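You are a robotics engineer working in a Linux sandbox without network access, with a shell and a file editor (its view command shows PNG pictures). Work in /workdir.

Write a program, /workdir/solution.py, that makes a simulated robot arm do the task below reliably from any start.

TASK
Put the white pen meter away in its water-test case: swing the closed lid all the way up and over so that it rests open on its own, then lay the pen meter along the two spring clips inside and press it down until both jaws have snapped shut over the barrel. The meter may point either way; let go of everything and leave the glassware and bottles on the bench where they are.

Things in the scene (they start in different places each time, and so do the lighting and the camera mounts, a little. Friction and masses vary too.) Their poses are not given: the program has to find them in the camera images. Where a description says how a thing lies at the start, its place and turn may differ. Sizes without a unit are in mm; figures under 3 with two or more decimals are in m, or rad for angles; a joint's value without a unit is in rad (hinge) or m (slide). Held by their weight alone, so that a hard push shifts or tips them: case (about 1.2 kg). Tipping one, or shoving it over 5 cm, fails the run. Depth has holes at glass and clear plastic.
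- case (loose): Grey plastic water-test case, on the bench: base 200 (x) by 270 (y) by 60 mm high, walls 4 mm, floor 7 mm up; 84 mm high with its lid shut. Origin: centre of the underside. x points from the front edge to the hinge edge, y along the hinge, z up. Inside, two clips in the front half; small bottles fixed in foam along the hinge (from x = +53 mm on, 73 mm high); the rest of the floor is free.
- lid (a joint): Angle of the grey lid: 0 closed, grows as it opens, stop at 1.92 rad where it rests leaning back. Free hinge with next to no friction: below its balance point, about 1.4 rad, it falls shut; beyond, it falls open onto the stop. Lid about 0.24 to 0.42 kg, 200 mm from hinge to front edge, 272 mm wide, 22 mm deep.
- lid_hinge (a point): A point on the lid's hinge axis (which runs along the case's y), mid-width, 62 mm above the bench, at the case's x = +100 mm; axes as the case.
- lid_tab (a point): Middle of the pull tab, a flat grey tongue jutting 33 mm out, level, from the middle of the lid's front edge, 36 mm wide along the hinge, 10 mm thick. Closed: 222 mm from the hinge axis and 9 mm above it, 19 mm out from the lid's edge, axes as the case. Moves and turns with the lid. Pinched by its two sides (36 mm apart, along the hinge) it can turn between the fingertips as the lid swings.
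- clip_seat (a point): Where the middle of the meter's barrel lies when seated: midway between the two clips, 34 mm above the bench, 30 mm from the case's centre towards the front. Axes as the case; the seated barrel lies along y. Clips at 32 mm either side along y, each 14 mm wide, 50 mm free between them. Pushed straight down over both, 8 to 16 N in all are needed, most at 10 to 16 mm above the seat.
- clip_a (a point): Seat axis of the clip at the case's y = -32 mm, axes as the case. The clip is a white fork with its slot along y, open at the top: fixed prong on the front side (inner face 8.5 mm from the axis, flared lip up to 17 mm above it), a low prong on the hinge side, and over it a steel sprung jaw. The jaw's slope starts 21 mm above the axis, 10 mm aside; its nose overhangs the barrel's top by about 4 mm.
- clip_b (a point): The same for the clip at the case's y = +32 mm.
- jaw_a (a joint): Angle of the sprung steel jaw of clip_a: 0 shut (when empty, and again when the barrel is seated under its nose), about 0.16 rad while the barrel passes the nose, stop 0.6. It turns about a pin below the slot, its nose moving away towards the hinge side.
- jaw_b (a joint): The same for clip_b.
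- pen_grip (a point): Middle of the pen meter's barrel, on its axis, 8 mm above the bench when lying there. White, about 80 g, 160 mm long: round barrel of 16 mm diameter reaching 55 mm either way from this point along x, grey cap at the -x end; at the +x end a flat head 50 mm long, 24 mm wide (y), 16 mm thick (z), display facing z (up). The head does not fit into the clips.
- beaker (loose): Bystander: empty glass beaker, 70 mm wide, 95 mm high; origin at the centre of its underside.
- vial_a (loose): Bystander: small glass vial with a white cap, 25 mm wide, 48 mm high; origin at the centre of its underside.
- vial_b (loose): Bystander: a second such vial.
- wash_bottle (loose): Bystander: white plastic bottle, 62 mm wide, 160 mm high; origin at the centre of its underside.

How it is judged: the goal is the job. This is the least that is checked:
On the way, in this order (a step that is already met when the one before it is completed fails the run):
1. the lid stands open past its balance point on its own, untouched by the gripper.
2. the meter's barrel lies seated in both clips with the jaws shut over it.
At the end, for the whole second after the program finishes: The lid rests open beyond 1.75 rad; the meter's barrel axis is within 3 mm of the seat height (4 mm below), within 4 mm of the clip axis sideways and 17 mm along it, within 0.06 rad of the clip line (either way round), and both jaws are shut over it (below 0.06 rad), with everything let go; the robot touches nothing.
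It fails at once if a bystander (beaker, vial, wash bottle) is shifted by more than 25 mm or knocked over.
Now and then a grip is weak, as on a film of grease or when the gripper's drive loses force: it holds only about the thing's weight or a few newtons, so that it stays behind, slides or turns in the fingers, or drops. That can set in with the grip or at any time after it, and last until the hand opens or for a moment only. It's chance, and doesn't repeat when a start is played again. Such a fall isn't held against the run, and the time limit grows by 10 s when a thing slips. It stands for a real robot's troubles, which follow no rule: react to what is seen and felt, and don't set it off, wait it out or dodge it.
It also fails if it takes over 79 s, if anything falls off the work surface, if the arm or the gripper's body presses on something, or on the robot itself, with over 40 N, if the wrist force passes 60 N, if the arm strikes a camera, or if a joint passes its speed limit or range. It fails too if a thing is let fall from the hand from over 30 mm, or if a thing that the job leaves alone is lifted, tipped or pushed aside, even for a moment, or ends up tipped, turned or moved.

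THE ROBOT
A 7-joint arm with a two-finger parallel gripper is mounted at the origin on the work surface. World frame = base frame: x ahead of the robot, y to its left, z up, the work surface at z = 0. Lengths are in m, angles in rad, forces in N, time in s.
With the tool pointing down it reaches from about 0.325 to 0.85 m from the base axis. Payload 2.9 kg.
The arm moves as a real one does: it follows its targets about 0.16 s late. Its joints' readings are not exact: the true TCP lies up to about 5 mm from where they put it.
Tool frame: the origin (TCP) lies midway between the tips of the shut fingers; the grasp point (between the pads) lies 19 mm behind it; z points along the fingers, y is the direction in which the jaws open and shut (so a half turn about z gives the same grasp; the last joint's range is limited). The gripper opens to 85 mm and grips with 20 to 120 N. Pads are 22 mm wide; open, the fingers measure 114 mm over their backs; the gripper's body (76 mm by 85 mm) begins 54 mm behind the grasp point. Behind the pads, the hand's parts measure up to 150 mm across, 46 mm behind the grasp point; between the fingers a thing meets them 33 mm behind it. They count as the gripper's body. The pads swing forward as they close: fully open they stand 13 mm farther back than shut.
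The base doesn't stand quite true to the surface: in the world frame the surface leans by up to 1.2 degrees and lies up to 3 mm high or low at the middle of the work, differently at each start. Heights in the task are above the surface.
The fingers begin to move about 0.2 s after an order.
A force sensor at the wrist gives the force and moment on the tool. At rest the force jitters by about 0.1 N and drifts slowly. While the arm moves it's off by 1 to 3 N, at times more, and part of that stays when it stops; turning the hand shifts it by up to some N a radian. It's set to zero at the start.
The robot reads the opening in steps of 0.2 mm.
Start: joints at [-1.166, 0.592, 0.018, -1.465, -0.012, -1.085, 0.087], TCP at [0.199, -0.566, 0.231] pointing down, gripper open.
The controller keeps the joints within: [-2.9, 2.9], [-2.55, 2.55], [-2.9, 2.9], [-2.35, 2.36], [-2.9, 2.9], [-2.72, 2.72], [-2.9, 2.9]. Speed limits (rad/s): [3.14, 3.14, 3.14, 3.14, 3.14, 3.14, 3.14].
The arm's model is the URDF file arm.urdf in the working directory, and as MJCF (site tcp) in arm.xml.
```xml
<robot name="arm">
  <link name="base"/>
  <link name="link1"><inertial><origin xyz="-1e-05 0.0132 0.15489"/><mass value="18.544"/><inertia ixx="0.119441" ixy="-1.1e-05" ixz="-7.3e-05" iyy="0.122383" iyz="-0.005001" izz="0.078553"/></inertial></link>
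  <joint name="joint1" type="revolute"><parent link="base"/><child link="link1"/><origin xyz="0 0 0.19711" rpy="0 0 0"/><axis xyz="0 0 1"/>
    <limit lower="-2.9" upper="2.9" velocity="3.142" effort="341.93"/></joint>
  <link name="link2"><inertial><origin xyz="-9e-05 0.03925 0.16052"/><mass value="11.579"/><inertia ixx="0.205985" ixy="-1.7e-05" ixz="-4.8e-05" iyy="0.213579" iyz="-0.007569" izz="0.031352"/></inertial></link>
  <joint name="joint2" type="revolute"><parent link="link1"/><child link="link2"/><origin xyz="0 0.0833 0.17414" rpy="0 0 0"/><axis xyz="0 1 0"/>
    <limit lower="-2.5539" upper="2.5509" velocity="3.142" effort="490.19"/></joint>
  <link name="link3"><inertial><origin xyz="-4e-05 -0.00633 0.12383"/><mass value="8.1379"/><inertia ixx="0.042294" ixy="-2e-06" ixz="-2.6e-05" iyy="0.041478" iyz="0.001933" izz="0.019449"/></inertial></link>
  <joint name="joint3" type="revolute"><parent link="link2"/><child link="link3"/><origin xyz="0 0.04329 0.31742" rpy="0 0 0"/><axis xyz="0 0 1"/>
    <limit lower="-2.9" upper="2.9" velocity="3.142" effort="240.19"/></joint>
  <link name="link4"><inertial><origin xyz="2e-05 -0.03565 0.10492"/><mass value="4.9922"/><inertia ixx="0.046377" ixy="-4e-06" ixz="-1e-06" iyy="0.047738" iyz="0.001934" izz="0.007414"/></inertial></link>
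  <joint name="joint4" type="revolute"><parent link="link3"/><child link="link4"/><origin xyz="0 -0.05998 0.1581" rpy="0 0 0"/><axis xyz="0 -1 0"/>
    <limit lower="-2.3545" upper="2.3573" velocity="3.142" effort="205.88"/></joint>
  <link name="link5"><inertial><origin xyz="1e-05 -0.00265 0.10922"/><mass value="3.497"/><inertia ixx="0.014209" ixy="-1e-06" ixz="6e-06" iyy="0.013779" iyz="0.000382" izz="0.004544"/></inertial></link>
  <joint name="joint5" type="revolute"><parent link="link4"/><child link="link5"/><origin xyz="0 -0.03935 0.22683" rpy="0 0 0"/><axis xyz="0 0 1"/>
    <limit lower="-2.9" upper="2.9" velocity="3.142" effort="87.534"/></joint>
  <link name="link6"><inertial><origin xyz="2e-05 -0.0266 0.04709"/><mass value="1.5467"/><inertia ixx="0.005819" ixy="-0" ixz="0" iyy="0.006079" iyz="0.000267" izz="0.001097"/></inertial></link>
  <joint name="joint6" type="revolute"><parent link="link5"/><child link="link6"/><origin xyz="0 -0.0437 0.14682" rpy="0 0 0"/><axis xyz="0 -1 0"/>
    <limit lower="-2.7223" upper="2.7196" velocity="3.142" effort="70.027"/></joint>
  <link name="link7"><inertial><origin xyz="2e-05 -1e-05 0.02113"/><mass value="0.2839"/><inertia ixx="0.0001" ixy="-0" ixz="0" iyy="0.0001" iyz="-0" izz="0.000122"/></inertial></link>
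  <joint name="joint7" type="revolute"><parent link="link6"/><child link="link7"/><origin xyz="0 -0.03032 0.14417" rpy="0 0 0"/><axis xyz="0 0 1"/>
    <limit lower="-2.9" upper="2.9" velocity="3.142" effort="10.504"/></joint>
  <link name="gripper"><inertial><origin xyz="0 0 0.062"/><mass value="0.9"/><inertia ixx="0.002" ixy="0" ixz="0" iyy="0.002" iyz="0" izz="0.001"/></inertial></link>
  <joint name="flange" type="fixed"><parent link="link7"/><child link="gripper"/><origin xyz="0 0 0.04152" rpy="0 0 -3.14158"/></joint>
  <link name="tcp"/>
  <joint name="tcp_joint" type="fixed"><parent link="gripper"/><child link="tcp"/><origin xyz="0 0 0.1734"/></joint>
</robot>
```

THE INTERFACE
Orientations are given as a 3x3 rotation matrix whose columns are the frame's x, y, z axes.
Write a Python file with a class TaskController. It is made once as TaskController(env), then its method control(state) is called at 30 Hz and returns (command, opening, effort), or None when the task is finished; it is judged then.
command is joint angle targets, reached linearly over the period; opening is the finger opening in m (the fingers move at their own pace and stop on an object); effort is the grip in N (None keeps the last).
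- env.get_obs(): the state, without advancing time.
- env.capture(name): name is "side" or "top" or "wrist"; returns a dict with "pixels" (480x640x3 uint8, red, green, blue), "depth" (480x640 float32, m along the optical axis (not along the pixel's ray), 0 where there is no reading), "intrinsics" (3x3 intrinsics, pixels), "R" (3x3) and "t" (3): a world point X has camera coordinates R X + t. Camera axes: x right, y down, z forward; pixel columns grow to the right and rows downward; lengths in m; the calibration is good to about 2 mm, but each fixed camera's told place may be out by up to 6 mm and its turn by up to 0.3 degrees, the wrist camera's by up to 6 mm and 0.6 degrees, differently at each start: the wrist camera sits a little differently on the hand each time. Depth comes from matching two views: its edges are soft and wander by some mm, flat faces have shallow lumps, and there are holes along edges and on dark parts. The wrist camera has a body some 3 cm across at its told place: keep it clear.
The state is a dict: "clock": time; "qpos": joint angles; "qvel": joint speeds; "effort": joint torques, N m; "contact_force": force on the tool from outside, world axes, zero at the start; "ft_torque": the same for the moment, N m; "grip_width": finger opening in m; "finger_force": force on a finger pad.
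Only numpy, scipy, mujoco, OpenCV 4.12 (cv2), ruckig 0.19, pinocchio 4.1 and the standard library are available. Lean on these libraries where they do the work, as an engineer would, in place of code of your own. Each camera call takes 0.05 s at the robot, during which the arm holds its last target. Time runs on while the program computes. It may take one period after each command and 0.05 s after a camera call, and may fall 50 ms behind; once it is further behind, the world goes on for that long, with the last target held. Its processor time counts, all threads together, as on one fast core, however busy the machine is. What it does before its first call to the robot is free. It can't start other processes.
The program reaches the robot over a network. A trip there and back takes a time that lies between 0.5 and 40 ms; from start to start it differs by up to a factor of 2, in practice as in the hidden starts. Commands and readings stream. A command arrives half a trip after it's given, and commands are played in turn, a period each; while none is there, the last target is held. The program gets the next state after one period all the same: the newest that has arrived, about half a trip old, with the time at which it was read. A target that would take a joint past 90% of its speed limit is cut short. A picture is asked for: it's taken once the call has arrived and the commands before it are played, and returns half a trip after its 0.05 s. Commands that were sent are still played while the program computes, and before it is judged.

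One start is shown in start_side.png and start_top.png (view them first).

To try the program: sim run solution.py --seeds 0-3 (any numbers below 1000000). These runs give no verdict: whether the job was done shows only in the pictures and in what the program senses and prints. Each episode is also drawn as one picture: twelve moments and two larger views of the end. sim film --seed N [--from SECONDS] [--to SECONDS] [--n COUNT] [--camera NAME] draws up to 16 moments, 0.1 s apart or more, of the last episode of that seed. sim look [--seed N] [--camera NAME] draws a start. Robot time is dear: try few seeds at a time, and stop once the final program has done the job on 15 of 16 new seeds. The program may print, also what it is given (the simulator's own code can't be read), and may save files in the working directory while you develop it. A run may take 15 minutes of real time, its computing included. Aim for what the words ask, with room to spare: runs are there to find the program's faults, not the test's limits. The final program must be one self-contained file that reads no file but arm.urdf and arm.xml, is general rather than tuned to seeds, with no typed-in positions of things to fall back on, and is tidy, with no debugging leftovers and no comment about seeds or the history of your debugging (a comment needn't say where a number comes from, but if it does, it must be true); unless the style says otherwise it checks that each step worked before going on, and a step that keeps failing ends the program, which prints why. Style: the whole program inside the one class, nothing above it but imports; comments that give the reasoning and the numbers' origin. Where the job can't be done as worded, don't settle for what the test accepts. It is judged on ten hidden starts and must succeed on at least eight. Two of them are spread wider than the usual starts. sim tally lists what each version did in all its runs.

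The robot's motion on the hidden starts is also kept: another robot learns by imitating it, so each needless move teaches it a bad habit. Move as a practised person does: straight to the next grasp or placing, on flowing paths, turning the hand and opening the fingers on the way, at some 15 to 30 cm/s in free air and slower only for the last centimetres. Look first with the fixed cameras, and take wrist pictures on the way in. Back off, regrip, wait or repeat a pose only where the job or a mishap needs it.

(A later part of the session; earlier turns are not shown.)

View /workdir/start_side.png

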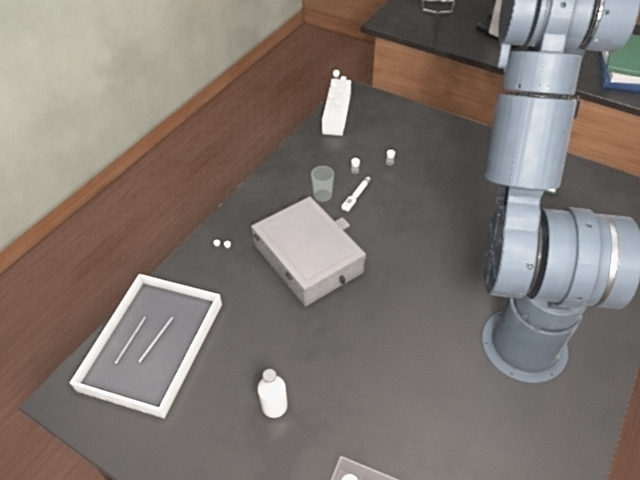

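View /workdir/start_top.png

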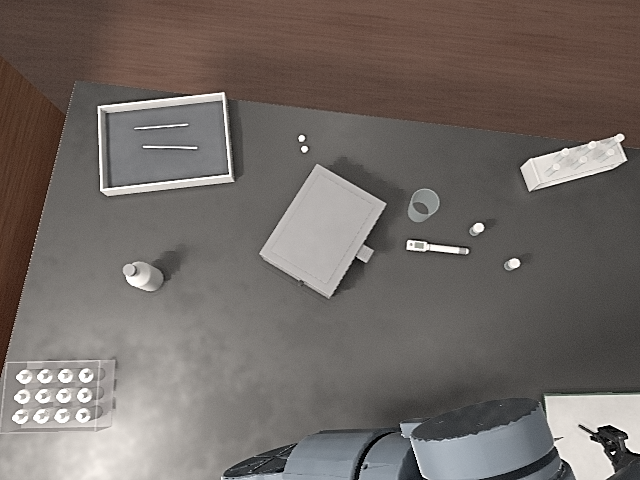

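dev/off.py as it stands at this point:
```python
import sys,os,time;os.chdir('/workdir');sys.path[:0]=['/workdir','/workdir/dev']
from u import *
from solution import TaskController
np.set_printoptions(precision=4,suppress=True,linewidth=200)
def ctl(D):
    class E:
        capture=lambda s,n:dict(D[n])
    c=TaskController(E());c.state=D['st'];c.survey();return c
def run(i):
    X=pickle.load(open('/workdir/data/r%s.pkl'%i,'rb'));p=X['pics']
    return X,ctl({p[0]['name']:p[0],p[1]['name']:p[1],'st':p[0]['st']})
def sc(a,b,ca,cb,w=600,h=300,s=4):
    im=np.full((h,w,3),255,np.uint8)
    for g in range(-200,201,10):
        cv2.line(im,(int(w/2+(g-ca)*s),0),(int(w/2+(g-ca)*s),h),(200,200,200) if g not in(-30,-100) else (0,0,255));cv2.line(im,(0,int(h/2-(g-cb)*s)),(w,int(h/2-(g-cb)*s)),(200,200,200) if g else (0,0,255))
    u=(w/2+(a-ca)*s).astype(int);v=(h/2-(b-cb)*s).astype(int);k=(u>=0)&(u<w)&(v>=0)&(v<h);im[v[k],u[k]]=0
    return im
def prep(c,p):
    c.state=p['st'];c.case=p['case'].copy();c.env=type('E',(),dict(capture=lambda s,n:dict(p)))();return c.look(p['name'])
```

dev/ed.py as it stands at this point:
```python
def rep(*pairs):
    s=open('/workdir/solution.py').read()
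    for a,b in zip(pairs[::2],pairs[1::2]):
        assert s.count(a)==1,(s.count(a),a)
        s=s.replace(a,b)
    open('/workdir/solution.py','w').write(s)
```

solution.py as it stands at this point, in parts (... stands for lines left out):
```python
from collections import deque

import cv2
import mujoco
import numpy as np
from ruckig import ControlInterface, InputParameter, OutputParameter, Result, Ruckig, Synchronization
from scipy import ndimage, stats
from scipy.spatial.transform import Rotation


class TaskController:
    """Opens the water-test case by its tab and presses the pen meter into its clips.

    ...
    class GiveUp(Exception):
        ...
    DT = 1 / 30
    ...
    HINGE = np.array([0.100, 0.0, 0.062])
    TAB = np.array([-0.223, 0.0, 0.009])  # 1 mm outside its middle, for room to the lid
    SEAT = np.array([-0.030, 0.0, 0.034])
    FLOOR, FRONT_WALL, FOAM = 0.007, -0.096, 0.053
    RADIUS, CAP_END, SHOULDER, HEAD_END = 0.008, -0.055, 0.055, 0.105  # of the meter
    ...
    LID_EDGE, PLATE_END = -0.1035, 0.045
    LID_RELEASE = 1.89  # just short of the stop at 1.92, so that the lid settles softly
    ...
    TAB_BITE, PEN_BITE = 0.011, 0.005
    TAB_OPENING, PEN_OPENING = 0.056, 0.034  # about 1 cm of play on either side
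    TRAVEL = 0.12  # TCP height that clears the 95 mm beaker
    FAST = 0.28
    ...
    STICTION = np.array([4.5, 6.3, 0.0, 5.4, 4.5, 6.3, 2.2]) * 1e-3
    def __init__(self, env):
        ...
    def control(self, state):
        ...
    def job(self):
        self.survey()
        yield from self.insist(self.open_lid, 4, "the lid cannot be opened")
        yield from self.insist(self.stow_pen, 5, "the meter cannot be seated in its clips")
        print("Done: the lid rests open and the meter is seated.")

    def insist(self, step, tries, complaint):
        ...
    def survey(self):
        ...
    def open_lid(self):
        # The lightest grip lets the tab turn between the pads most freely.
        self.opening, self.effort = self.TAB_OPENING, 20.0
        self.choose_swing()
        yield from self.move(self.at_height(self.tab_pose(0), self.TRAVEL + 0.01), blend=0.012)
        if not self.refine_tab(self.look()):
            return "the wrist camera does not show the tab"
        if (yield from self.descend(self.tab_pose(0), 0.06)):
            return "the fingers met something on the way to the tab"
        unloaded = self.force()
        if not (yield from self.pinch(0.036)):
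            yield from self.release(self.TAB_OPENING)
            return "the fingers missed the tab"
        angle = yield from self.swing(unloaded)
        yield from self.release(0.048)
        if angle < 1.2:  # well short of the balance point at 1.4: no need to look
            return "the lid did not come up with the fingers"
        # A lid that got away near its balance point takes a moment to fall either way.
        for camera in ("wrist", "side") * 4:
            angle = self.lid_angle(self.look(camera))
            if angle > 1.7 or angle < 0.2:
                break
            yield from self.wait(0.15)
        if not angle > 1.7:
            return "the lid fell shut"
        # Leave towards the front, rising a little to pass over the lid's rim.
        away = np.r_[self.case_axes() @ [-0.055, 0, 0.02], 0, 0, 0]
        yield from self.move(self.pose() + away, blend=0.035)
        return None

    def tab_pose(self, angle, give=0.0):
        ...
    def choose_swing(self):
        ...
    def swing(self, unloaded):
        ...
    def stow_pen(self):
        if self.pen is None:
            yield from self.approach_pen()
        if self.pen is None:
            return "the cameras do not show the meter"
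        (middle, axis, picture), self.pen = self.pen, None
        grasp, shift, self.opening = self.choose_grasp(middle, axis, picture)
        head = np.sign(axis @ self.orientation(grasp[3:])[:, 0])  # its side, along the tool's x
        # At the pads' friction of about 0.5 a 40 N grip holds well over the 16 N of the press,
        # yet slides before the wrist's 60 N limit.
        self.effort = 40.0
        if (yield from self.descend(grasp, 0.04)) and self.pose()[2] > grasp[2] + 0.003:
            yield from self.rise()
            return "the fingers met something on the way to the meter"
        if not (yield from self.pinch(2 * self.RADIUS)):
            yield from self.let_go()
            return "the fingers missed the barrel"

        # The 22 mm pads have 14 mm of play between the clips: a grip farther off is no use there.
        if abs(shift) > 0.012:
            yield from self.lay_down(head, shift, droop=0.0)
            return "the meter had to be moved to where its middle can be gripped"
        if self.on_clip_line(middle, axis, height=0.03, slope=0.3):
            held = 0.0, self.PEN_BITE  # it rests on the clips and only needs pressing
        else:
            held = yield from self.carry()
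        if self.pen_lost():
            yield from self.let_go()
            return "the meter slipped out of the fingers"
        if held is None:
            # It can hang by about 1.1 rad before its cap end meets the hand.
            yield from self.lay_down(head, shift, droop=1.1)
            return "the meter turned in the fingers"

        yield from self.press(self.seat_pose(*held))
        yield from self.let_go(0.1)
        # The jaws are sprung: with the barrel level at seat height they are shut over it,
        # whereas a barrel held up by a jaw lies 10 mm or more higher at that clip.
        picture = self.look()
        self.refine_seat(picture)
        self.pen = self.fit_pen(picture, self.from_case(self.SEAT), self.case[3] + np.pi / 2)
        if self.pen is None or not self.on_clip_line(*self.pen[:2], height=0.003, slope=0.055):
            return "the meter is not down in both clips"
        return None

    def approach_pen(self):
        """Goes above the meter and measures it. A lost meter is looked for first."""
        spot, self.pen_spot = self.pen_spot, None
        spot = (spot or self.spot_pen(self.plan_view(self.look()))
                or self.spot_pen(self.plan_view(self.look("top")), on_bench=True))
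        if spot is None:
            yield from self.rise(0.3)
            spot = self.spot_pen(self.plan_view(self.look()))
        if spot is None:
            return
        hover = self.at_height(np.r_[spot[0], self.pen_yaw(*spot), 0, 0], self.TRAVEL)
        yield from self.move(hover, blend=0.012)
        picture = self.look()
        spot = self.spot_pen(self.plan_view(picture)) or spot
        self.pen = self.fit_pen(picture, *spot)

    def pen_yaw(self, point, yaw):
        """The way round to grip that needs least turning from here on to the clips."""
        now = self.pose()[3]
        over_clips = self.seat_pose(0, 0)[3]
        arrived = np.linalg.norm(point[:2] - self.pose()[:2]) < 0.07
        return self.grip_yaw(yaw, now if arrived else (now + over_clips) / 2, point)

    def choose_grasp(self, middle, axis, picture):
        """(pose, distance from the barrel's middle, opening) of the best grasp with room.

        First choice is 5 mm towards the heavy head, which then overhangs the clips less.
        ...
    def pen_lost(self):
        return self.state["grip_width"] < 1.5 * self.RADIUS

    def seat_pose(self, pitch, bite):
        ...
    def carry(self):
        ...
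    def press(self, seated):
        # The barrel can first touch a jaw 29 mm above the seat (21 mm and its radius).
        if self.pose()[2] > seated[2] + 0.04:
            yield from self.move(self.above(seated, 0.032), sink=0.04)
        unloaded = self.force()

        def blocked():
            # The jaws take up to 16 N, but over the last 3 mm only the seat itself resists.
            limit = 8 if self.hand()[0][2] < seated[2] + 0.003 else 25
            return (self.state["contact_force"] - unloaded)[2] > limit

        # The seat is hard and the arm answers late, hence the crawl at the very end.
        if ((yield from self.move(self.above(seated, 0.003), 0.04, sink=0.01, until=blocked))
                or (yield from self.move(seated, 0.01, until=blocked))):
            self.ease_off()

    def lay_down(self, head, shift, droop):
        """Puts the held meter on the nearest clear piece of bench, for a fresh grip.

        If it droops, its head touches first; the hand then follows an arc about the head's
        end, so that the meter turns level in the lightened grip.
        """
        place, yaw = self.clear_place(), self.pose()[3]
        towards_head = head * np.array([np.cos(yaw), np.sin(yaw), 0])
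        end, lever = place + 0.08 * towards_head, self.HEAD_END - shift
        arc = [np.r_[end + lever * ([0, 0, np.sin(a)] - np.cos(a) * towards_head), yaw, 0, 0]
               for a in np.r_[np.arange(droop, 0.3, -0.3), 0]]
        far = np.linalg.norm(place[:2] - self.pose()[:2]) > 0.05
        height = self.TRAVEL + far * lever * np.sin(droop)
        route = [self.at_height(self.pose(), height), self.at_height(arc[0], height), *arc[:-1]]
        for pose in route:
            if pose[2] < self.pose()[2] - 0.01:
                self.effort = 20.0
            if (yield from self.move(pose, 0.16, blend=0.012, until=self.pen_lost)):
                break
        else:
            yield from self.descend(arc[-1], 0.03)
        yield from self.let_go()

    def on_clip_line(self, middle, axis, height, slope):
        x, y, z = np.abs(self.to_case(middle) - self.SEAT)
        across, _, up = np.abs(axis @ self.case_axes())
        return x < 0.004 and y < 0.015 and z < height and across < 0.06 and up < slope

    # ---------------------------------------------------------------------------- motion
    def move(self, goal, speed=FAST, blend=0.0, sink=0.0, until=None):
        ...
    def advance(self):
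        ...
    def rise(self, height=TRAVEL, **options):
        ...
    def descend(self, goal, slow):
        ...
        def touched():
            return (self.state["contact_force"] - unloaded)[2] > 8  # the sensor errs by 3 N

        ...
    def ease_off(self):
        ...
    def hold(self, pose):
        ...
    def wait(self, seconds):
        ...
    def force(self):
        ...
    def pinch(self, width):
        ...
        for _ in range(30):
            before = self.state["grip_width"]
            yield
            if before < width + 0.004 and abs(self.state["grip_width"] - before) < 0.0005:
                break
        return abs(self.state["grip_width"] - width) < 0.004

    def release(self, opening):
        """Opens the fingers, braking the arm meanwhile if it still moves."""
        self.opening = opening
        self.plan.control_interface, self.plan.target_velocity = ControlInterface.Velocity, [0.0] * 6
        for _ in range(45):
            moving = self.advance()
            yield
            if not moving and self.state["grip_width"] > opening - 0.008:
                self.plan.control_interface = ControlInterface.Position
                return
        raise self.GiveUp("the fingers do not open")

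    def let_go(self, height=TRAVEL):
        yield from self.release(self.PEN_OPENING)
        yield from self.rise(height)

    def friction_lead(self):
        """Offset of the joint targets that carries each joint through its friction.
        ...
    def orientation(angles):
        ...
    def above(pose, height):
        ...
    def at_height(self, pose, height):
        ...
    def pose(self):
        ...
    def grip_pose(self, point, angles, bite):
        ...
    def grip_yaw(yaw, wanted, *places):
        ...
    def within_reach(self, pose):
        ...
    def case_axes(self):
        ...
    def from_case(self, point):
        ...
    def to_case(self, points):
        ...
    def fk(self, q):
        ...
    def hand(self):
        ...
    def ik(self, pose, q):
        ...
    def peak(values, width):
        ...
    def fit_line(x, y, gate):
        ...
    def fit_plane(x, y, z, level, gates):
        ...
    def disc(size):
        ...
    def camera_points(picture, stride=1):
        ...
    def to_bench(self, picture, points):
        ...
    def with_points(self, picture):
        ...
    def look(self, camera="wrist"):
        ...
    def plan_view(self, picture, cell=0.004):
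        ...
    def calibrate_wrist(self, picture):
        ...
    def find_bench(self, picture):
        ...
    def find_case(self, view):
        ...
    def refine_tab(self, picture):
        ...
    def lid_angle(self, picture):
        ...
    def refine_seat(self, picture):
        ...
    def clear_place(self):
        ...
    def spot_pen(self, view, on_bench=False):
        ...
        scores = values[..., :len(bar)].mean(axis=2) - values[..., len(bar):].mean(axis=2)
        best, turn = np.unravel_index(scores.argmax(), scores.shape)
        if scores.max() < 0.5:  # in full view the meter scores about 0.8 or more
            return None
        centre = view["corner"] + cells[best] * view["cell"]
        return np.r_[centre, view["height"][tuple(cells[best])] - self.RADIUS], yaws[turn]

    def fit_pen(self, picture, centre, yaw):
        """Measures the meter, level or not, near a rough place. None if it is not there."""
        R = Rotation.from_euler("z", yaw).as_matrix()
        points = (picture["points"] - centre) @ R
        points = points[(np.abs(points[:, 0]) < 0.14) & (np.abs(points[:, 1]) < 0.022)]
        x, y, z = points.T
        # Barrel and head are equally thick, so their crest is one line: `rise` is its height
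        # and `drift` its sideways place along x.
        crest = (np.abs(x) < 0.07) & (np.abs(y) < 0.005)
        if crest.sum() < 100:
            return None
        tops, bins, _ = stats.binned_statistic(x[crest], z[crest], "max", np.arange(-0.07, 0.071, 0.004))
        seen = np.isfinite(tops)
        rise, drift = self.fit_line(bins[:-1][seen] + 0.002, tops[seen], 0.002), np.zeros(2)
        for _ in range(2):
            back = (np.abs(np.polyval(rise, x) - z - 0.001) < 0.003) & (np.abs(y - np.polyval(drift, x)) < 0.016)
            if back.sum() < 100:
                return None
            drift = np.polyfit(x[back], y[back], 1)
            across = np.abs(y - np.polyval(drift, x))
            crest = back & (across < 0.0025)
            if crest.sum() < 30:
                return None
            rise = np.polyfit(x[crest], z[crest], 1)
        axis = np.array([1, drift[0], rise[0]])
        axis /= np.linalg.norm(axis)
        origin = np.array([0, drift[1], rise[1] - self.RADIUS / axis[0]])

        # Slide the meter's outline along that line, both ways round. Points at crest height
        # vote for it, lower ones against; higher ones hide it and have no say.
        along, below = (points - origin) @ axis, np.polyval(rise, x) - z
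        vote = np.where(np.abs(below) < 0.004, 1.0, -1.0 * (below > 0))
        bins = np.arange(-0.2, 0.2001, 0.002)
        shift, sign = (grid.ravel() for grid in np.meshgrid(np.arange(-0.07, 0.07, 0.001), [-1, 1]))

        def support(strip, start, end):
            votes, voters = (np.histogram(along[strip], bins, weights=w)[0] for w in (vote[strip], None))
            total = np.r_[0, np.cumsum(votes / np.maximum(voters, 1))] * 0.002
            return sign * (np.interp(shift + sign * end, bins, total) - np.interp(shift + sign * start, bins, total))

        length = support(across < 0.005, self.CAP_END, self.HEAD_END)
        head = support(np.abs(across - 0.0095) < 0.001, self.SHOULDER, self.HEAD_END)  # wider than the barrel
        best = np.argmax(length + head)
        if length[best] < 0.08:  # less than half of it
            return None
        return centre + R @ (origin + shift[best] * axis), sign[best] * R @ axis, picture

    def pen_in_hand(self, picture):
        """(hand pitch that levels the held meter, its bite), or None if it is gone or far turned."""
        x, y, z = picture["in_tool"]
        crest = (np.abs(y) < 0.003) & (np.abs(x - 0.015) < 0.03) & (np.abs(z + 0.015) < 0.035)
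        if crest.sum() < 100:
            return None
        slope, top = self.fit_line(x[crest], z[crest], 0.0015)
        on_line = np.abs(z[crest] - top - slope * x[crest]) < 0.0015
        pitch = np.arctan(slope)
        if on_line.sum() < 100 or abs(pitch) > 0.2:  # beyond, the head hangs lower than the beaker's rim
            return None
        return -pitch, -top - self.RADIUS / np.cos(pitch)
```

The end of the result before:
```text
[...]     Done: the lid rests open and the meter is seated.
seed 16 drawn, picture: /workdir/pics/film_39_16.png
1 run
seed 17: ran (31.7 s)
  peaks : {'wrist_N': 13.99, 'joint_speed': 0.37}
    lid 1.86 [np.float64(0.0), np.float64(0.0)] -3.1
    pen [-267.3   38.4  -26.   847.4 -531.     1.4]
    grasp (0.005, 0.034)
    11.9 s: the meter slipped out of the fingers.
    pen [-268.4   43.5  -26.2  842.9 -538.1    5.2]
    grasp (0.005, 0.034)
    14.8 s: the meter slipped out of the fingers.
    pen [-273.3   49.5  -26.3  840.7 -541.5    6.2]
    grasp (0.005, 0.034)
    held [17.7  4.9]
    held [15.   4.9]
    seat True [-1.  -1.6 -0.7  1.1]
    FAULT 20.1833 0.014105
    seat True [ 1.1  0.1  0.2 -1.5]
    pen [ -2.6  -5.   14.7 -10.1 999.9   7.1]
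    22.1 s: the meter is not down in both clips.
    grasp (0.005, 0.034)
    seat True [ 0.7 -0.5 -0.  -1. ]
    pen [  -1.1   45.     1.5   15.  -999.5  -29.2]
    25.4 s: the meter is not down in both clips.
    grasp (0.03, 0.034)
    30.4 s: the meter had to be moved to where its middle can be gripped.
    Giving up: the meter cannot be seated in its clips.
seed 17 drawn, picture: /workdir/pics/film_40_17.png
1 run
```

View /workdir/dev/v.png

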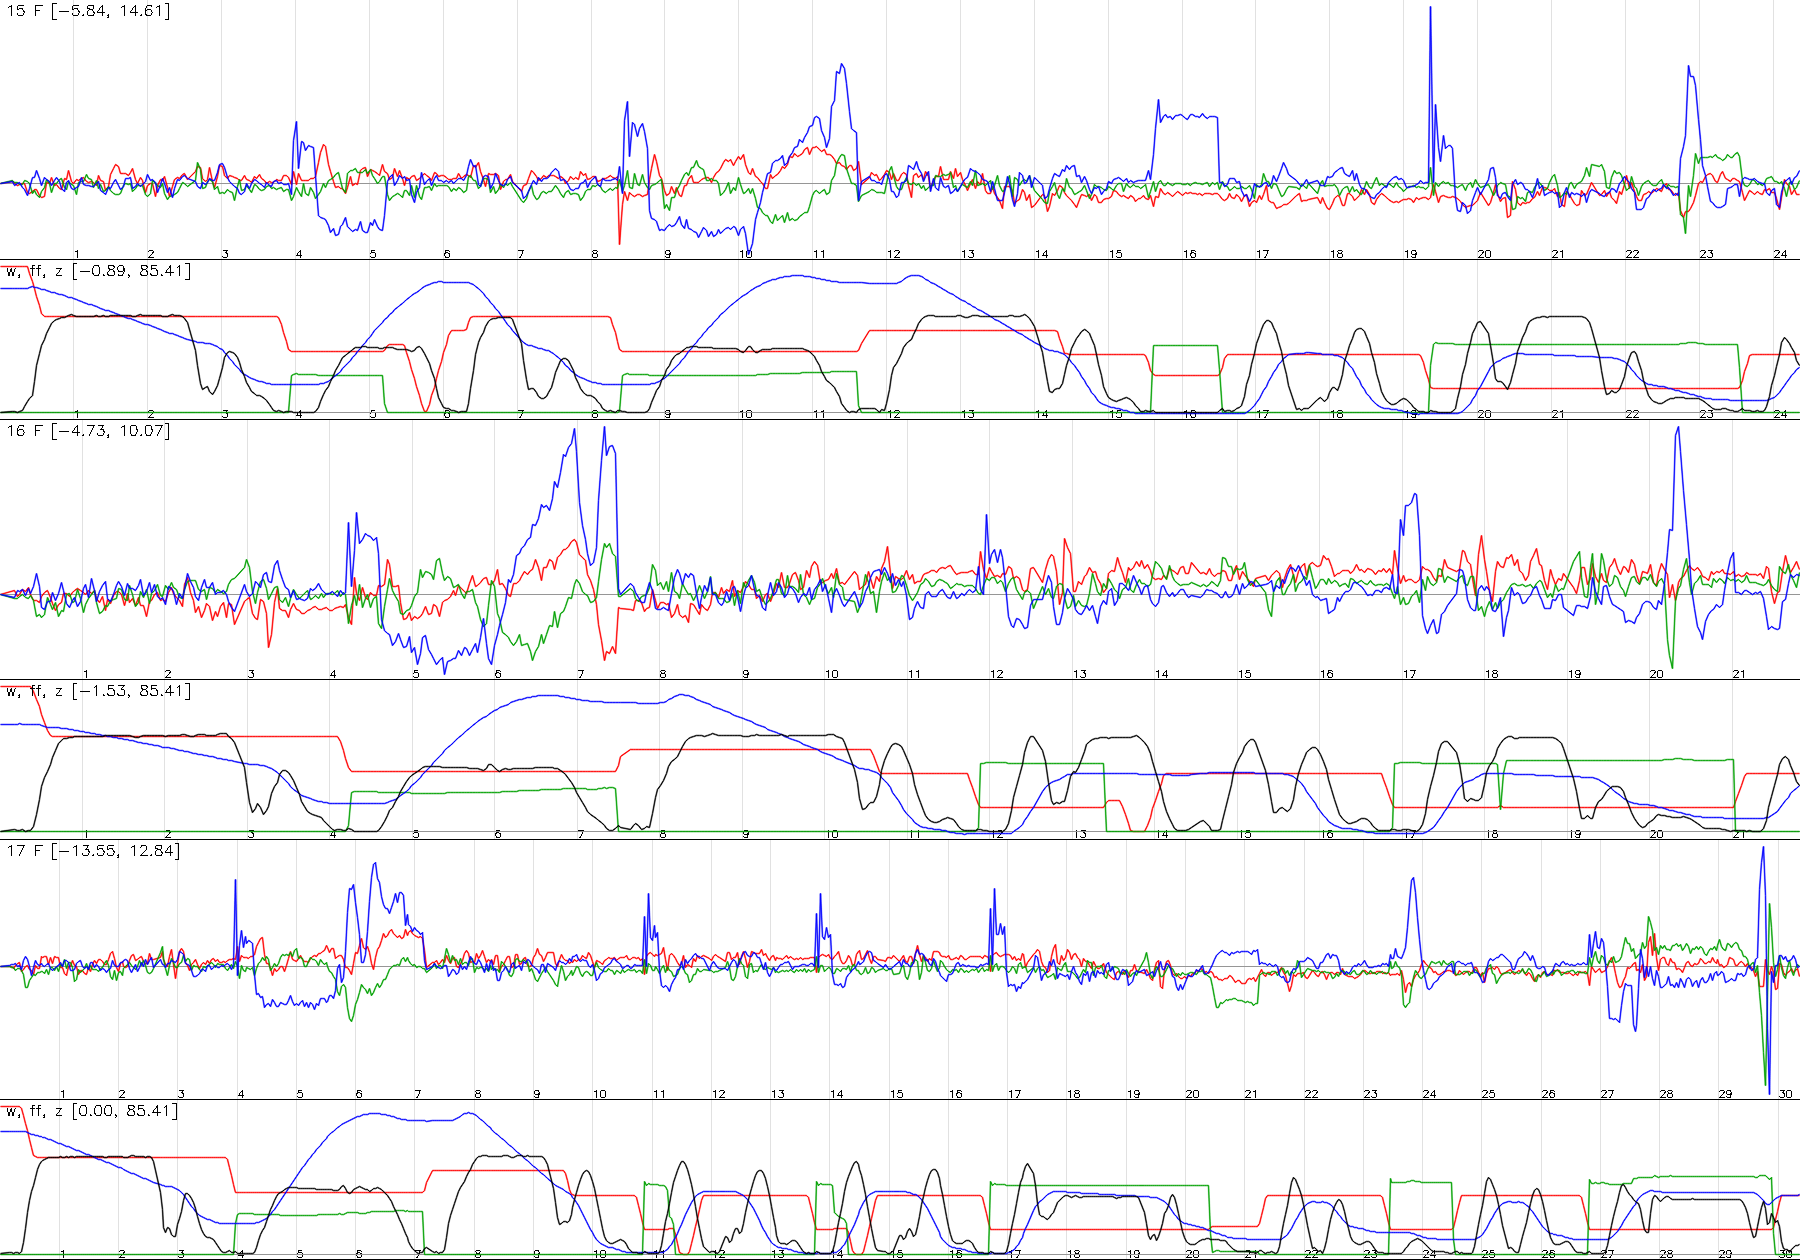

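```bash
cd /workdir; python - <<'E'
import sys;sys.path.insert(0,'dev')
from off import *
from scipy.spatial.transform import Rotation
rows=[]
for sd,t in((15,13.9),(17,25.4),(17,22.1),(16,10.3)):
    X,c=run(sd);P=X['pics'];i=int(np.argmin([abs(p['st']['clock']-t) for p in P]));p=prep(c,P[i]);print(sd,i)
    m,a,_=c.fit_pen(p,*c.spot_pen(c.plan_view(p)));R=Rotation.from_euler('z',np.arctan2(a[1],a[0])).as_matrix();x,y,z=((p['points']-m)@R).T*1000
    k=abs(z-8-a[2]*x)<4
    rows.append(np.hstack([cv2.resize(p['pixels'][:,:,::-1],(533,400)),np.vstack([sc(x[k],y[k],25,0,1200,200,5),sc(x[abs(y)<14],z[abs(y)<14],25,0,1200,200,5)])]))
cv2.imwrite('dev/v.png',np.vstack(rows))
X,c=run(17)
for l in X['log'][-100::5]: c.case=l['case'];print(round(l['clock'],1),l['tag'],c.to_case(l['tcp']),l['tcp'],l['contact_force'])
E
cp data/r15.pkl data/r1015.pkl;cp data/r16.pkl data/r1016.pkl;cp data/r17.pkl data/r1017.pkl; sim film --seed 17 --from 27 --to 30.5 --n 8
```

View /workdir/dev/v.png

```text
15 5
17 12
17 11
16 4
27.1 stow_pen/lay_down/move [-0.03    0.0152  0.0296] [0.5049 0.0757 0.0281] [-0.4853  1.0257  2.5731]
27.2 stow_pen/lay_down/move [-0.0304  0.0173  0.0364] [0.5027 0.0756 0.0349] [ 0.3404  1.1101 -5.6021]
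27.4 stow_pen/lay_down/move [-0.0289  0.0153  0.0632] [0.505  0.0768 0.0617] [-1.4639  2.2025 -2.6868]
27.6 stow_pen/lay_down/move [-0.0291  0.0121  0.0925] [0.5081 0.076  0.091 ] [ 0.3347  1.934  -6.1769]
27.7 stow_pen/lay_down/move [-0.0307  0.0121  0.116 ] [0.5078 0.0745 0.1145] [0.192  2.5334 0.875 ]
27.9 stow_pen/lay_down/move [-0.0388  0.015   0.1229] [0.5036 0.067  0.1214] [ 1.1828  3.8792 -1.2471]
28.1 stow_pen/lay_down/move [-0.0634  0.0245  0.1207] [0.4899 0.0444 0.1192] [ 0.9652  1.9853 -2.2094]
28.2 stow_pen/lay_down/move [-0.0901  0.0302  0.1204] [0.4798 0.0191 0.1189] [ 0.4737  2.281  -1.8473]
28.4 stow_pen/lay_down/move [-0.1157  0.0356  0.1203] [ 0.47   -0.0052  0.1188] [-0.5685  1.6909 -1.6333]
28.6 stow_pen/lay_down/move [-0.1414  0.0411  0.1203] [ 0.4602 -0.0296  0.1188] [ 0.0462  1.9545 -2.0853]
28.7 stow_pen/lay_down/move [-0.1672  0.0465  0.1204] [ 0.4504 -0.0541  0.1189] [ 0.6112  1.9315 -1.1043]
28.9 stow_pen/lay_down/move [-0.1931  0.052   0.1205] [ 0.4406 -0.0786  0.119 ] [ 0.9832  1.7901 -1.447 ]
29.1 stow_pen/lay_down/move [-0.2189  0.0574  0.1205] [ 0.4307 -0.1031  0.119 ] [ 0.2767  2.1598 -0.4833]
29.2 stow_pen/lay_down/move [-0.2447  0.0629  0.1205] [ 0.4209 -0.1275  0.119 ] [ 0.91    2.0693 -1.3081]
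29.4 stow_pen/lay_down/descend/move [-0.2704  0.0685  0.1205] [ 0.411  -0.1519  0.119 ] [ 0.5863  1.7574 -0.7192]
29.6 stow_pen/lay_down/descend/move [-0.2897  0.074   0.1197] [ 0.4022 -0.17    0.1182] [-0.0448  0.3202 -0.3528]
29.7 stow_pen/lay_down/let_go/release [-0.2938  0.0734  0.109 ] [ 0.4021 -0.1741  0.1075] [-2.15   -5.2339 11.0459]
29.9 stow_pen/lay_down/let_go/release [-0.292  0.079  0.101] [ 0.3969 -0.1714  0.0995] [-0.0031  4.1374 -0.4986]
30.1 stow_pen/lay_down/let_go/rise/move [-0.2933  0.0737  0.1145] [ 0.4019 -0.1736  0.113 ] [ 0.2126 -0.102   1.2431]
30.2 stow_pen/lay_down/let_go/rise/move [-0.2936  0.0747  0.1149] [ 0.4008 -0.1736  0.1133] [-0.2215 -0.3649  0.7432]
picture: /workdir/pics/part_1_17.png
```

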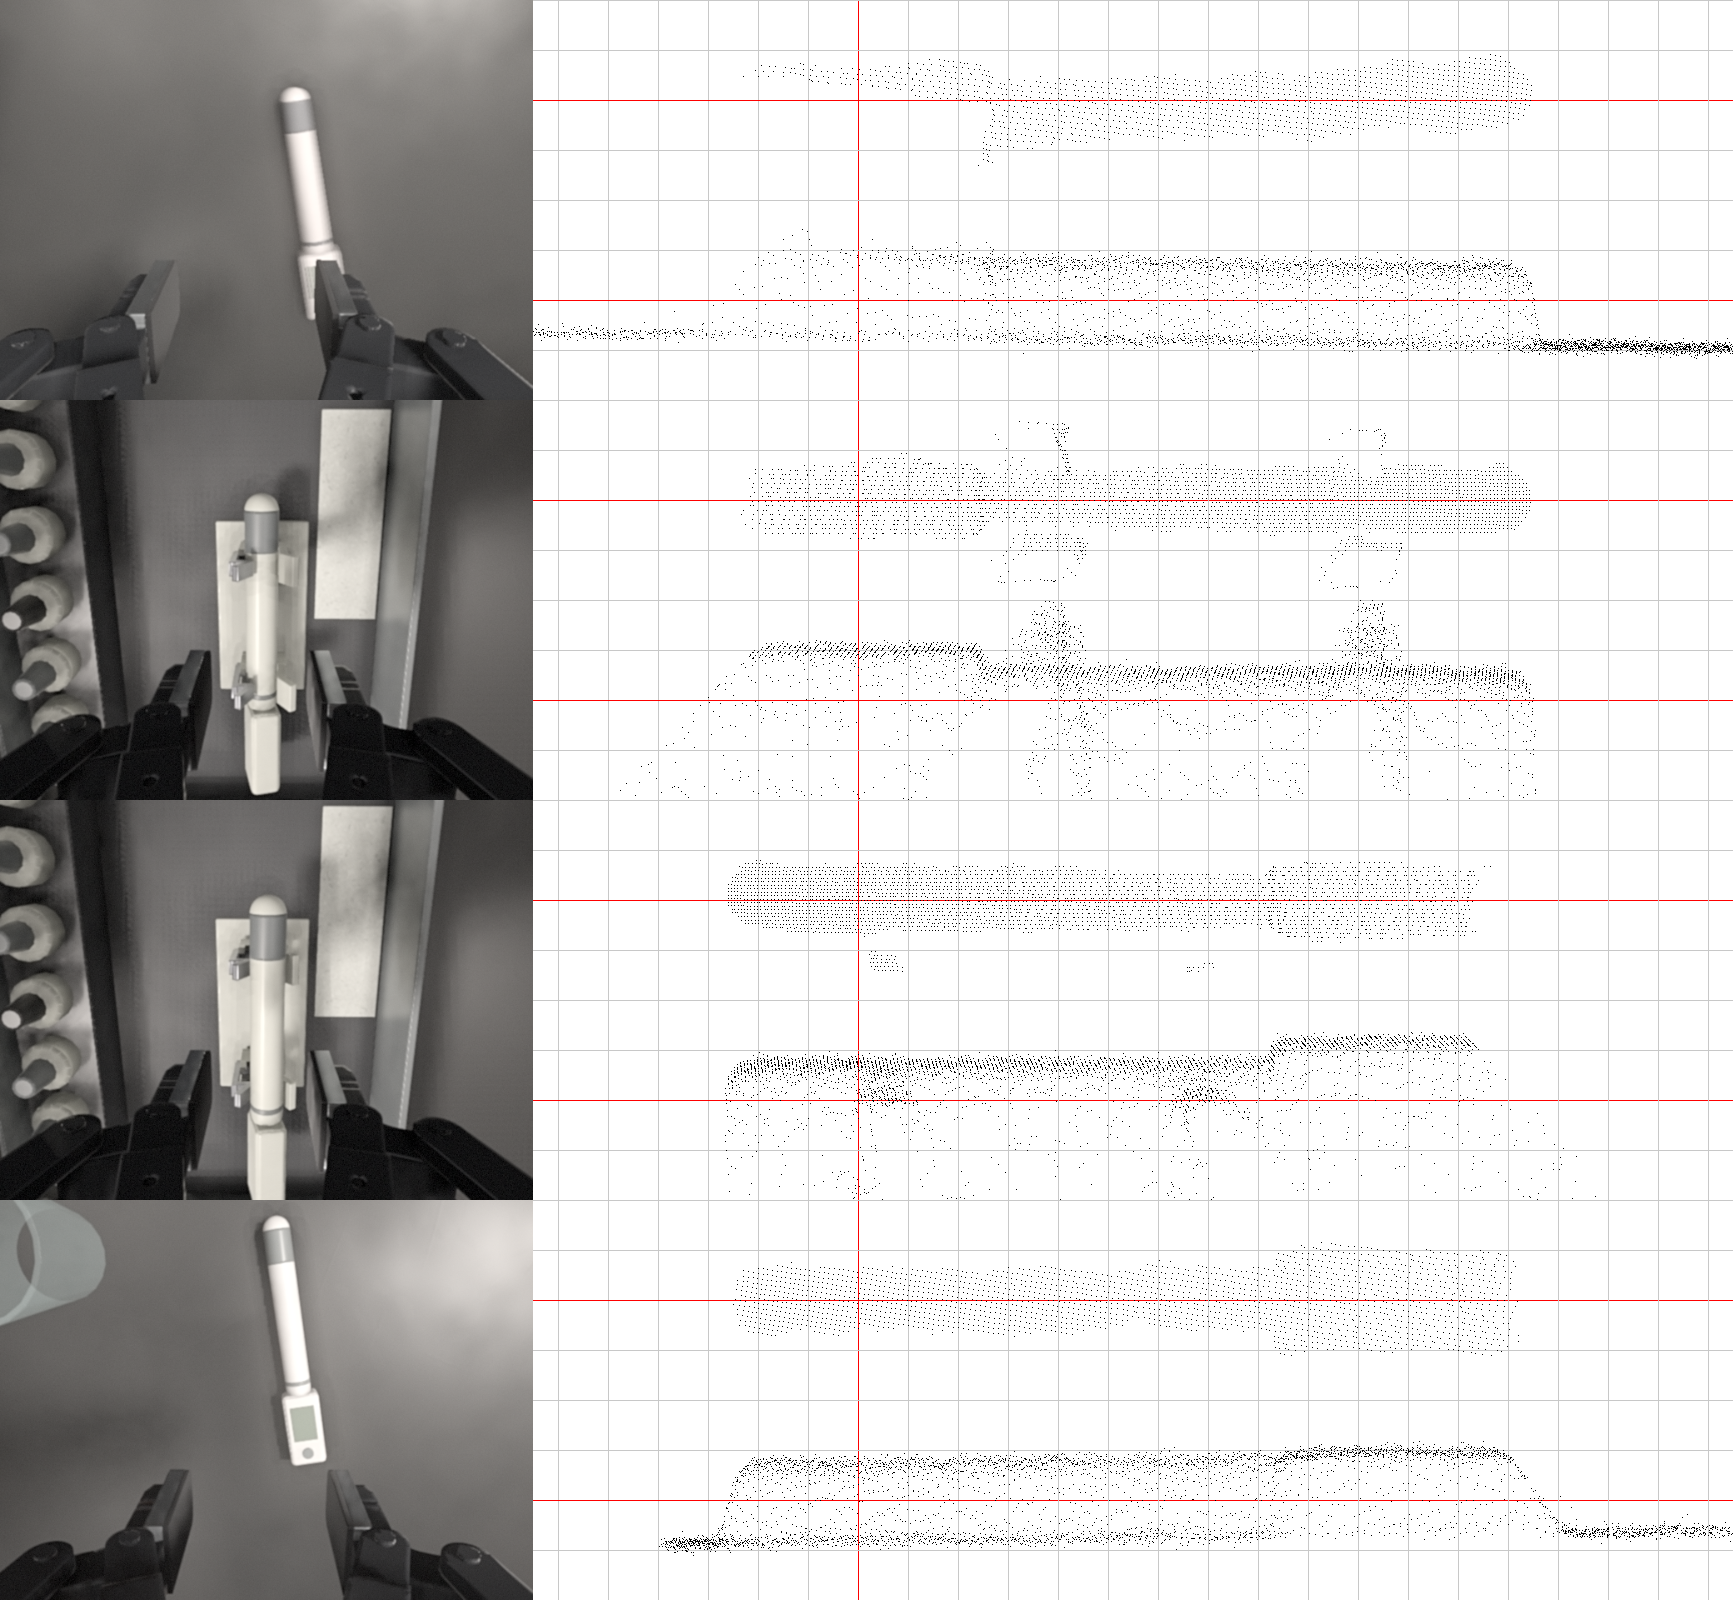

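```bash
cd /workdir; python - <<'E'
import sys;sys.path.insert(0,'dev')
from ed import rep
s=open('solution.py').read()
def cut(a,b,new):
    global s
    i=s.index(a);j=s.index(b,i);s=s[:i]+new+s[j:]
cut("    def fit_pen","    def pen_in_hand",'''    def measure_pen(self, picture, expected=None):
        """Measures the meter in a wrist picture, wherever it shows or else where it is expected."""
        for spot in (self.spot_pen(self.plan_view(picture)), expected):
            pen = spot and self.fit_pen(picture, *spot)
            if pen:
                return pen
        return None

    def fit_pen(self, picture, centre, yaw):
        """Fits the meter, however tilted or rolled, near a rough place. None if in doubt."""
        R = Rotation.from_euler("z", yaw).as_matrix()
        points = (picture["points"][picture["solid"]] - centre) @ R
        x, y, z = points[(np.abs(points[:, 0]) < 0.14) & (np.abs(points[:, 1]) < 0.022)].T
        crest = (np.abs(x) < 0.07) & (np.abs(y) < 0.005)
        if crest.sum() < 100:
            return None
        tops, bins, _ = stats.binned_statistic(x[crest], z[crest], "max", np.arange(-0.07, 0.071, 0.004))
        seen = np.isfinite(tops)
        slope, top = self.fit_line(bins[:-1][seen] + 0.002, tops[seen], 0.002)

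        def offsets(line):
            """The points along, across and above an axis given as (y, dy/dx, z, dz/dx) at x = 0."""
            y0, dy, z0, dz = line
            return (x + (z - z0) * dz) / np.hypot(1, dz), y - y0 - dy * x, (z - z0 - dz * x) / np.hypot(1, dz)

        def fit_barrel(line, middle, reach):
            along, across, up = offsets(line)
            use = (np.abs(along - middle) < reach) & (up > 0) & (np.hypot(across, up) < 0.014)
            if use.sum() < 50:
                return line
            return optimize.least_squares(lambda trial: np.hypot(*offsets(trial)[1:])[use] - self.RADIUS, line,
                                          loss="cauchy", f_scale=0.001, x_scale="jac", max_nfev=8).x

        line = fit_barrel([0, 0, top - self.RADIUS * np.hypot(1, slope), slope], 0, 0.08)

        # Two shares for each 2 mm slice: is something there at the barrel's height, and does it
        # bulge beyond the barrel's radius, as the head does at any roll? Hidden slices give nan.
        along, across, up = offsets(line)
        bins = np.arange(-0.2, 0.2001, 0.002)

        def share(which, among):
            part, whole = (np.histogram(along[mask], bins)[0] for mask in (which & among, among))
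            return part / np.where(whole > 1, whole, np.nan)

        radius = np.hypot(across, up)
        there = 2 * share(up > 0.004, (np.abs(across) < 0.005) & (up < 0.016)) - 1
        bulge = np.minimum(4 * np.nan_to_num(share(radius > 0.0105, (radius < 0.016) & (up > -0.002))), 1)

        # Slide the meter along the axis, both ways round, and see which way fits.
        shifts, ways = np.arange(-0.07, 0.07, 0.001), np.array([[-1], [1]])

        def support(fits, start, end):
            total = np.r_[0, np.nancumsum(fits)] * 0.002
            return ways * (np.interp(shifts + ways * end, bins, total) - np.interp(shifts + ways * start, bins, total))

        length = (support(there - bulge, self.CAP_END, self.SHOULDER)
                  + support(there - (1 - bulge), self.SHOULDER, self.HEAD_END))
        way, best = np.unravel_index(length.argmax(), length.shape)
        if length.max() < 0.07 or length.max() - length[1 - way].max() < 0.025:
            return None
        y0, dy, z0, dz = fit_barrel(line, shifts[best], 0.045)
        axis = np.array([1, dy, dz]) / np.linalg.norm([1, dy, dz])
        return centre + R @ ([0, y0, z0] + shifts[best] * axis), ways[way] * (R @ axis), picture

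''')
cut("    def approach_pen","    def pen_yaw",'''    def approach_pen(self):
        """Goes above the meter and returns its measurement. A lost meter is looked for first."""
        spot, self.pen_spot = self.pen_spot, None
        if spot is None:
            yield from self.brake()
            pen = self.measure_pen(self.look())
            if pen is None:
                spot = self.spot_pen(self.plan_view(self.look("top")), on_bench=True)
            if pen is None and spot is None:
                yield from self.rise(0.3)
                pen = self.measure_pen(self.look())
            if pen:
                spot = pen[0], np.arctan2(pen[1][1], pen[1][0])
                here = self.pose()
                if np.linalg.norm(pen[0][:2] - here[:2]) < 0.03 and abs(self.pen_yaw(*spot) - here[3]) < 0.2:
                    return pen
        if spot is None:
            return None
        yield from self.swoop(np.r_[spot[0], self.pen_yaw(*spot), 0, 0], self.TRAVEL - 0.01)
        return self.measure_pen(self.look(), spot)

''')
cut("    def carry","    def press",'''    def lift(self):
        """Lifts the meter. Returns how it is held, or None if it slipped.

        Its 0.8 N is lost in the moving force sensor's error, so the camera has to tell
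        whether it hangs down, before it is taken past the glassware and the case's wall.
        """
        goal = self.at_height(self.pose(), self.TRAVEL)
        # With a third of the way left the arm is braking already and coasts on to the top.
        if (yield from self.move(goal, blend=(goal - self.pose())[2] / 3, until=self.pen_lost)):
            return None
        return self.pen_in_hand(self.look())

    def carry(self, held):
        """Brings the meter above the clips and measures both. Returns as `lift` does."""
        for _ in range(3):
            if (yield from self.swoop(self.seat_pose(*held), self.TRAVEL - 0.02, until=self.pen_lost)):
                return None
            picture = self.look()
            held = self.pen_in_hand(picture)
            if held is None or self.refine_seat(picture):
                return held
        raise self.GiveUp("the wrist camera does not show the inside of the case")

''')
cut("        # The 22 mm pads have","        yield from self.press(",'''        # The 22 mm pads have 14 mm of play between the clips: a grip farther off is no use there.
        central = abs(shift) < 0.012
        if central and self.on_clip_line(middle, axis, height=0.03, slope=0.3):
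            held = 0.0, self.PEN_BITE  # it rests on the clips and only needs pressing
        else:
            held = yield from self.lift()
            if held and central:
                held = yield from self.carry(held)
        if not (held and central):
            yield from self.brake()  # by then the fingers have shut if it has dropped
            if self.pen_lost():
                yield from self.let_go()
                return "the meter slipped out of the fingers"
            yield from self.lay_down(head, shift, drooping=held is None)
            return "the meter lay where its middle could not be gripped" if held else "the meter turned in the fingers"

''')
cut("    def lay_down","    def on_clip_line",'''    def lay_down(self, head, shift, drooping):
        """Puts the held meter on the nearest clear piece of bench, for a fresh grip.

        If it droops, its head touches first. The hand follows a quarter circle about the
        head's end, so that from any droop the meter turns level in the lightened grip.
        """
        place, yaw = self.clear_place(), self.pose()[3]
        towards_head = head * np.array([np.cos(yaw), np.sin(yaw), 0])
        end, lever = place + 0.08 * towards_head, self.HEAD_END - shift
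        arc = [np.r_[end + lever * ([0, 0, np.sin(a)] - np.cos(a) * towards_head), yaw, 0, 0]
               for a in ((1.4, 1.1, 0.8, 0.5, 0) if drooping else (0,))]
        # Away from the clear place, a hanging head has to pass over things too.
        far = np.linalg.norm(place[:2] - self.pose()[:2]) > 0.06
        height = self.TRAVEL + (lever if drooping and far else 0)
        for pose in (self.pose(), arc[0]):
            if not self.pen_lost():
                yield from self.move(self.at_height(pose, height), blend=0.02, until=self.pen_lost)
        self.effort = 20.0
        for pose in arc[:-1]:
            if not self.pen_lost():
                yield from self.move(pose, 0.1, blend=0.012, until=self.pen_lost)
        if not self.pen_lost():
            yield from self.descend(arc[-1], 0.03, limit=20)
        yield from self.let_go()

''')
cut("    def release","    def let_go",'''    def brake(self):
        self.plan.control_interface, self.plan.target_velocity = ControlInterface.Velocity, [0.0] * 6
        while self.advance():
            yield
        self.plan.control_interface = ControlInterface.Position

    def release(self, opening):
        self.opening = opening
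        yield from self.brake()
        for _ in range(45):
            yield
            if self.state["grip_width"] > opening - 0.008:
                return
        raise self.GiveUp("the fingers do not open")

''')
cut("    def rise","        unloaded = self.force()\n\n        def touched",'''    def swoop(self, pose, height, until=None):
        """Flies to a height over a pose, curving into the descent: the moment for a picture."""
        return (yield from self.move(self.at_height(pose, height), sink=0.13, until=until))

    def rise(self, height=TRAVEL):
        yield from self.move(self.at_height(self.pose(), height))

    def descend(self, goal, slow, limit=8):
        """Goes down to a pose, the last 12 mm slowly. Returns True if something was in the way.

        The usual force limit is well above the 3 N by which the moving sensor errs.
        """
''')
open('solution.py','w').write(s)
rep("ndimage, stats","ndimage, optimize, stats",
"> 8  # the sensor errs by 3 N","> limit",
"            yield from self.approach_pen()","            self.pen = yield from self.approach_pen()",
"yield from self.move(self.at_height(self.tab_pose(0), self.TRAVEL + 0.01), blend=0.012)","yield from self.swoop(self.tab_pose(0), self.TRAVEL + 0.01)",
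"self.stow_pen, 5,","self.stow_pen, 8,","self.open_lid, 4,","self.open_lid, 5,",
'< 1.5 * self.RADIUS','< self.RADIUS',
'''        self.pen = self.fit_pen(picture, self.from_case(self.SEAT), self.case[3] + np.pi / 2)
''','''        self.pen = self.measure_pen(picture, (self.from_case(self.SEAT), self.case[3] + np.pi / 2))
''',
'''        (middle, axis, picture), self.pen = self.pen, None
''','''        if self.pen_seated():  # the check after the last press could not tell
            return None
        (middle, axis, picture), self.pen = self.pen, None
''',
'''        # The jaws are sprung: with the barrel level at seat height they are shut over it,
        # whereas a barrel held up by a jaw lies 10 mm or more higher at that clip.
''','',
'''        if self.pen is None or not self.on_clip_line(*self.pen[:2], height=0.003, slope=0.055):
            return "the meter is not down in both clips"
        return None
''','''        return None if self.pen and self.pen_seated() else "the meter is not down in both clips"

    def pen_seated(self):
        # The jaws are sprung: with the barrel level at seat height they are shut over it,
        # whereas a barrel held up by a jaw lies 10 mm or more higher at that clip.
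        return self.on_clip_line(*self.pen[:2], height=0.003, slope=0.055)
''',"x < 0.004 and y < 0.015","x < 0.004 and y < 0.015")
from off import *
src=open('solution.py').read().replace("        if length.max() < 0.07","        self.sc=length.max(1)\n        if length.max() < 0.07")
import off;ns={};exec(src,ns);off.TaskController=ns['TaskController']
np.set_printoptions(precision=1)
for sd in(0,1,2,3,7,8,9,10,11,12,13,14,1015,1016,1017):
    X,c=run(sd)
    for i,P in enumerate(X['pics']):
        if i<3 or P['st']['grip_width']<.02: continue
        c.sc=np.zeros(2);t=time.process_time();r=c.measure_pen(prep(c,P));t=time.process_time()-t
        if r or i>3 or c.sc.any(): print(sd,i,'%.3f'%t,c.sc*1000,r and np.r_[c.to_case(r[0])-c.SEAT,r[1]@c.case_axes()]*1000)
E
```

```text
0 4 0.112 [ 91.3 144.1] [-320.7 -124.2  -26.5  805.1  593.1   -3.5]
0 7 0.122 [ 66.2 123.9] [  0.7  -2.6  -0.  -16.  999.9   4. ]
1 4 0.097 [ 82.8 121. ] [-483.2  130.3  -25.3  160.8 -987.    -2.2]
1 7 0.128 [ 83.4 128.6] [   0.1    3.6    0.9    0.2 -999.8  -18.3]
2 4 0.110 [ 73.6 139.5] [-332.2   68.7  -25.2  591.2 -806.4  -11.3]
2 7 0.127 [126.4  83. ] [  -0.8    3.2    1.5    6.8 -999.7  -24.4]
3 4 0.109 [ 70.7 146.6] [-371.4  226.9  -26.5   99.7 -995.   -10. ]
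3 7 0.114 [ 83.2 127.5] [   1.4    4.9   -0.3    8.4 -999.8  -17.4]
7 4 0.109 [148.1  71. ] [-393.2 -137.2  -27.  -829.4  558.6    1.4]
7 7 0.132 [130.2  85.3] [  -0.5    3.3    1.9    7.9 -999.4  -33.4]
8 4 0.112 [147.6  72.5] [-426.9   28.3  -27.2 -993.6  113.    -6.2]
8 7 0.132 [ 83.8 124.9] [  -0.9    0.1    1.1    6.4 -999.6  -27.8]
9 4 0.111 [ 74.4 143.1] [-367.1   73.4  -26.5  604.7 -796.4   -5.3]
9 7 0.137 [ 81.3 126.1] [   0.     4.1    0.5   -9.3 -999.9   -9.9]
10 4 0.112 [146.7  71.4] [-357.9  -65.1  -25.8 -975.  -222.1   -0. ]
10 7 0.127 [126.6  79.6] [  -0.7    4.4    0.1   -2.1 -999.9  -10.8]
11 4 0.110 [ 82.4 130.3] [-395.2  -41.7  -26.7  -65.4  997.8    5.3]
11 7 0.143 [ 67.2 116.3] [  -0.5   -3.2    1.1   -5.  1000.     2.6]
12 4 0.103 [146.9  74. ] [-346.  -231.4  -26.7 -771.5  636.2    6.9]
12 7 0.128 [125.1  82.4] [   1.2    5.3    0.9    5.  -999.7  -22.3]
13 4 0.112 [118.9  80. ] [-211.8   92.4  -25.2 -383.3 -923.6  -10.8]
13 7 0.126 [125.6  85.7] [  -1.3    1.2    1.6    4.1 -999.6  -26.6]
14 4 0.126 [128.4  78.3] [-156.1   27.   -26.2 -266.8  963.8   -2.4]
14 7 0.123 [123.5  65.3] [  2.1  -4.   -0.5  -9.2 999.9   4.1]
1015 4 0.035 [0. 0.] None
1015 5 0.110 [119.3  59.5] [-300.1 -129.6  -25.9 -550.2  835.     9.9]
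1015 6 0.103 [152.3  91.2] [-298.3 -128.6  -26.3 -522.2  852.7   11. ]
1015 7 0.029 [150.6  96.7] [-298.4 -128.9  -26.3 -531.   847.3   10.5]
1015 10 0.019 [0. 0.] None
1016 4 0.111 [ 83.8 142.4] [-404.2 -209.5  -28.5  173.5  984.8   10.7]
1016 6 0.129 [ 87.4 132.8] [-263.8 -143.3  -26.8   53.1  998.6    8.5]
1016 7 0.040 [ 72.4 142.8] [-263.6 -142.3  -27.1   37.3  999.3    9.7]
1016 10 0.037 [ 72.2 114.1] [   0.2   -4.3    0.3    0.  1000.     7.5]
1017 4 0.126 [101.4 137. ] [-264.1   35.9  -25.9  845.5 -534.    -6.4]
1017 5 0.108 [ 69.7 144.1] [-268.2   43.   -26.1  842.2 -539.2   -3.4]
1017 6 0.032 [ 69.5 143.9] [-268.4   43.5  -26.1  845.4 -534.1   -1.6]
1017 7 0.031 [ 71.7 144.9] [-272.7   49.   -26.1  842.3 -539.    -2.4]
1017 8 0.031 [ 68.2 145.1] [-273.2   49.5  -26.   839.4 -543.5    1.2]
1017 11 0.033 [ 77.4 104.8] [  -1.8   -5.7   15.     0.8 1000.    -2.6]
1017 12 0.026 [94.4 91.5] None
```

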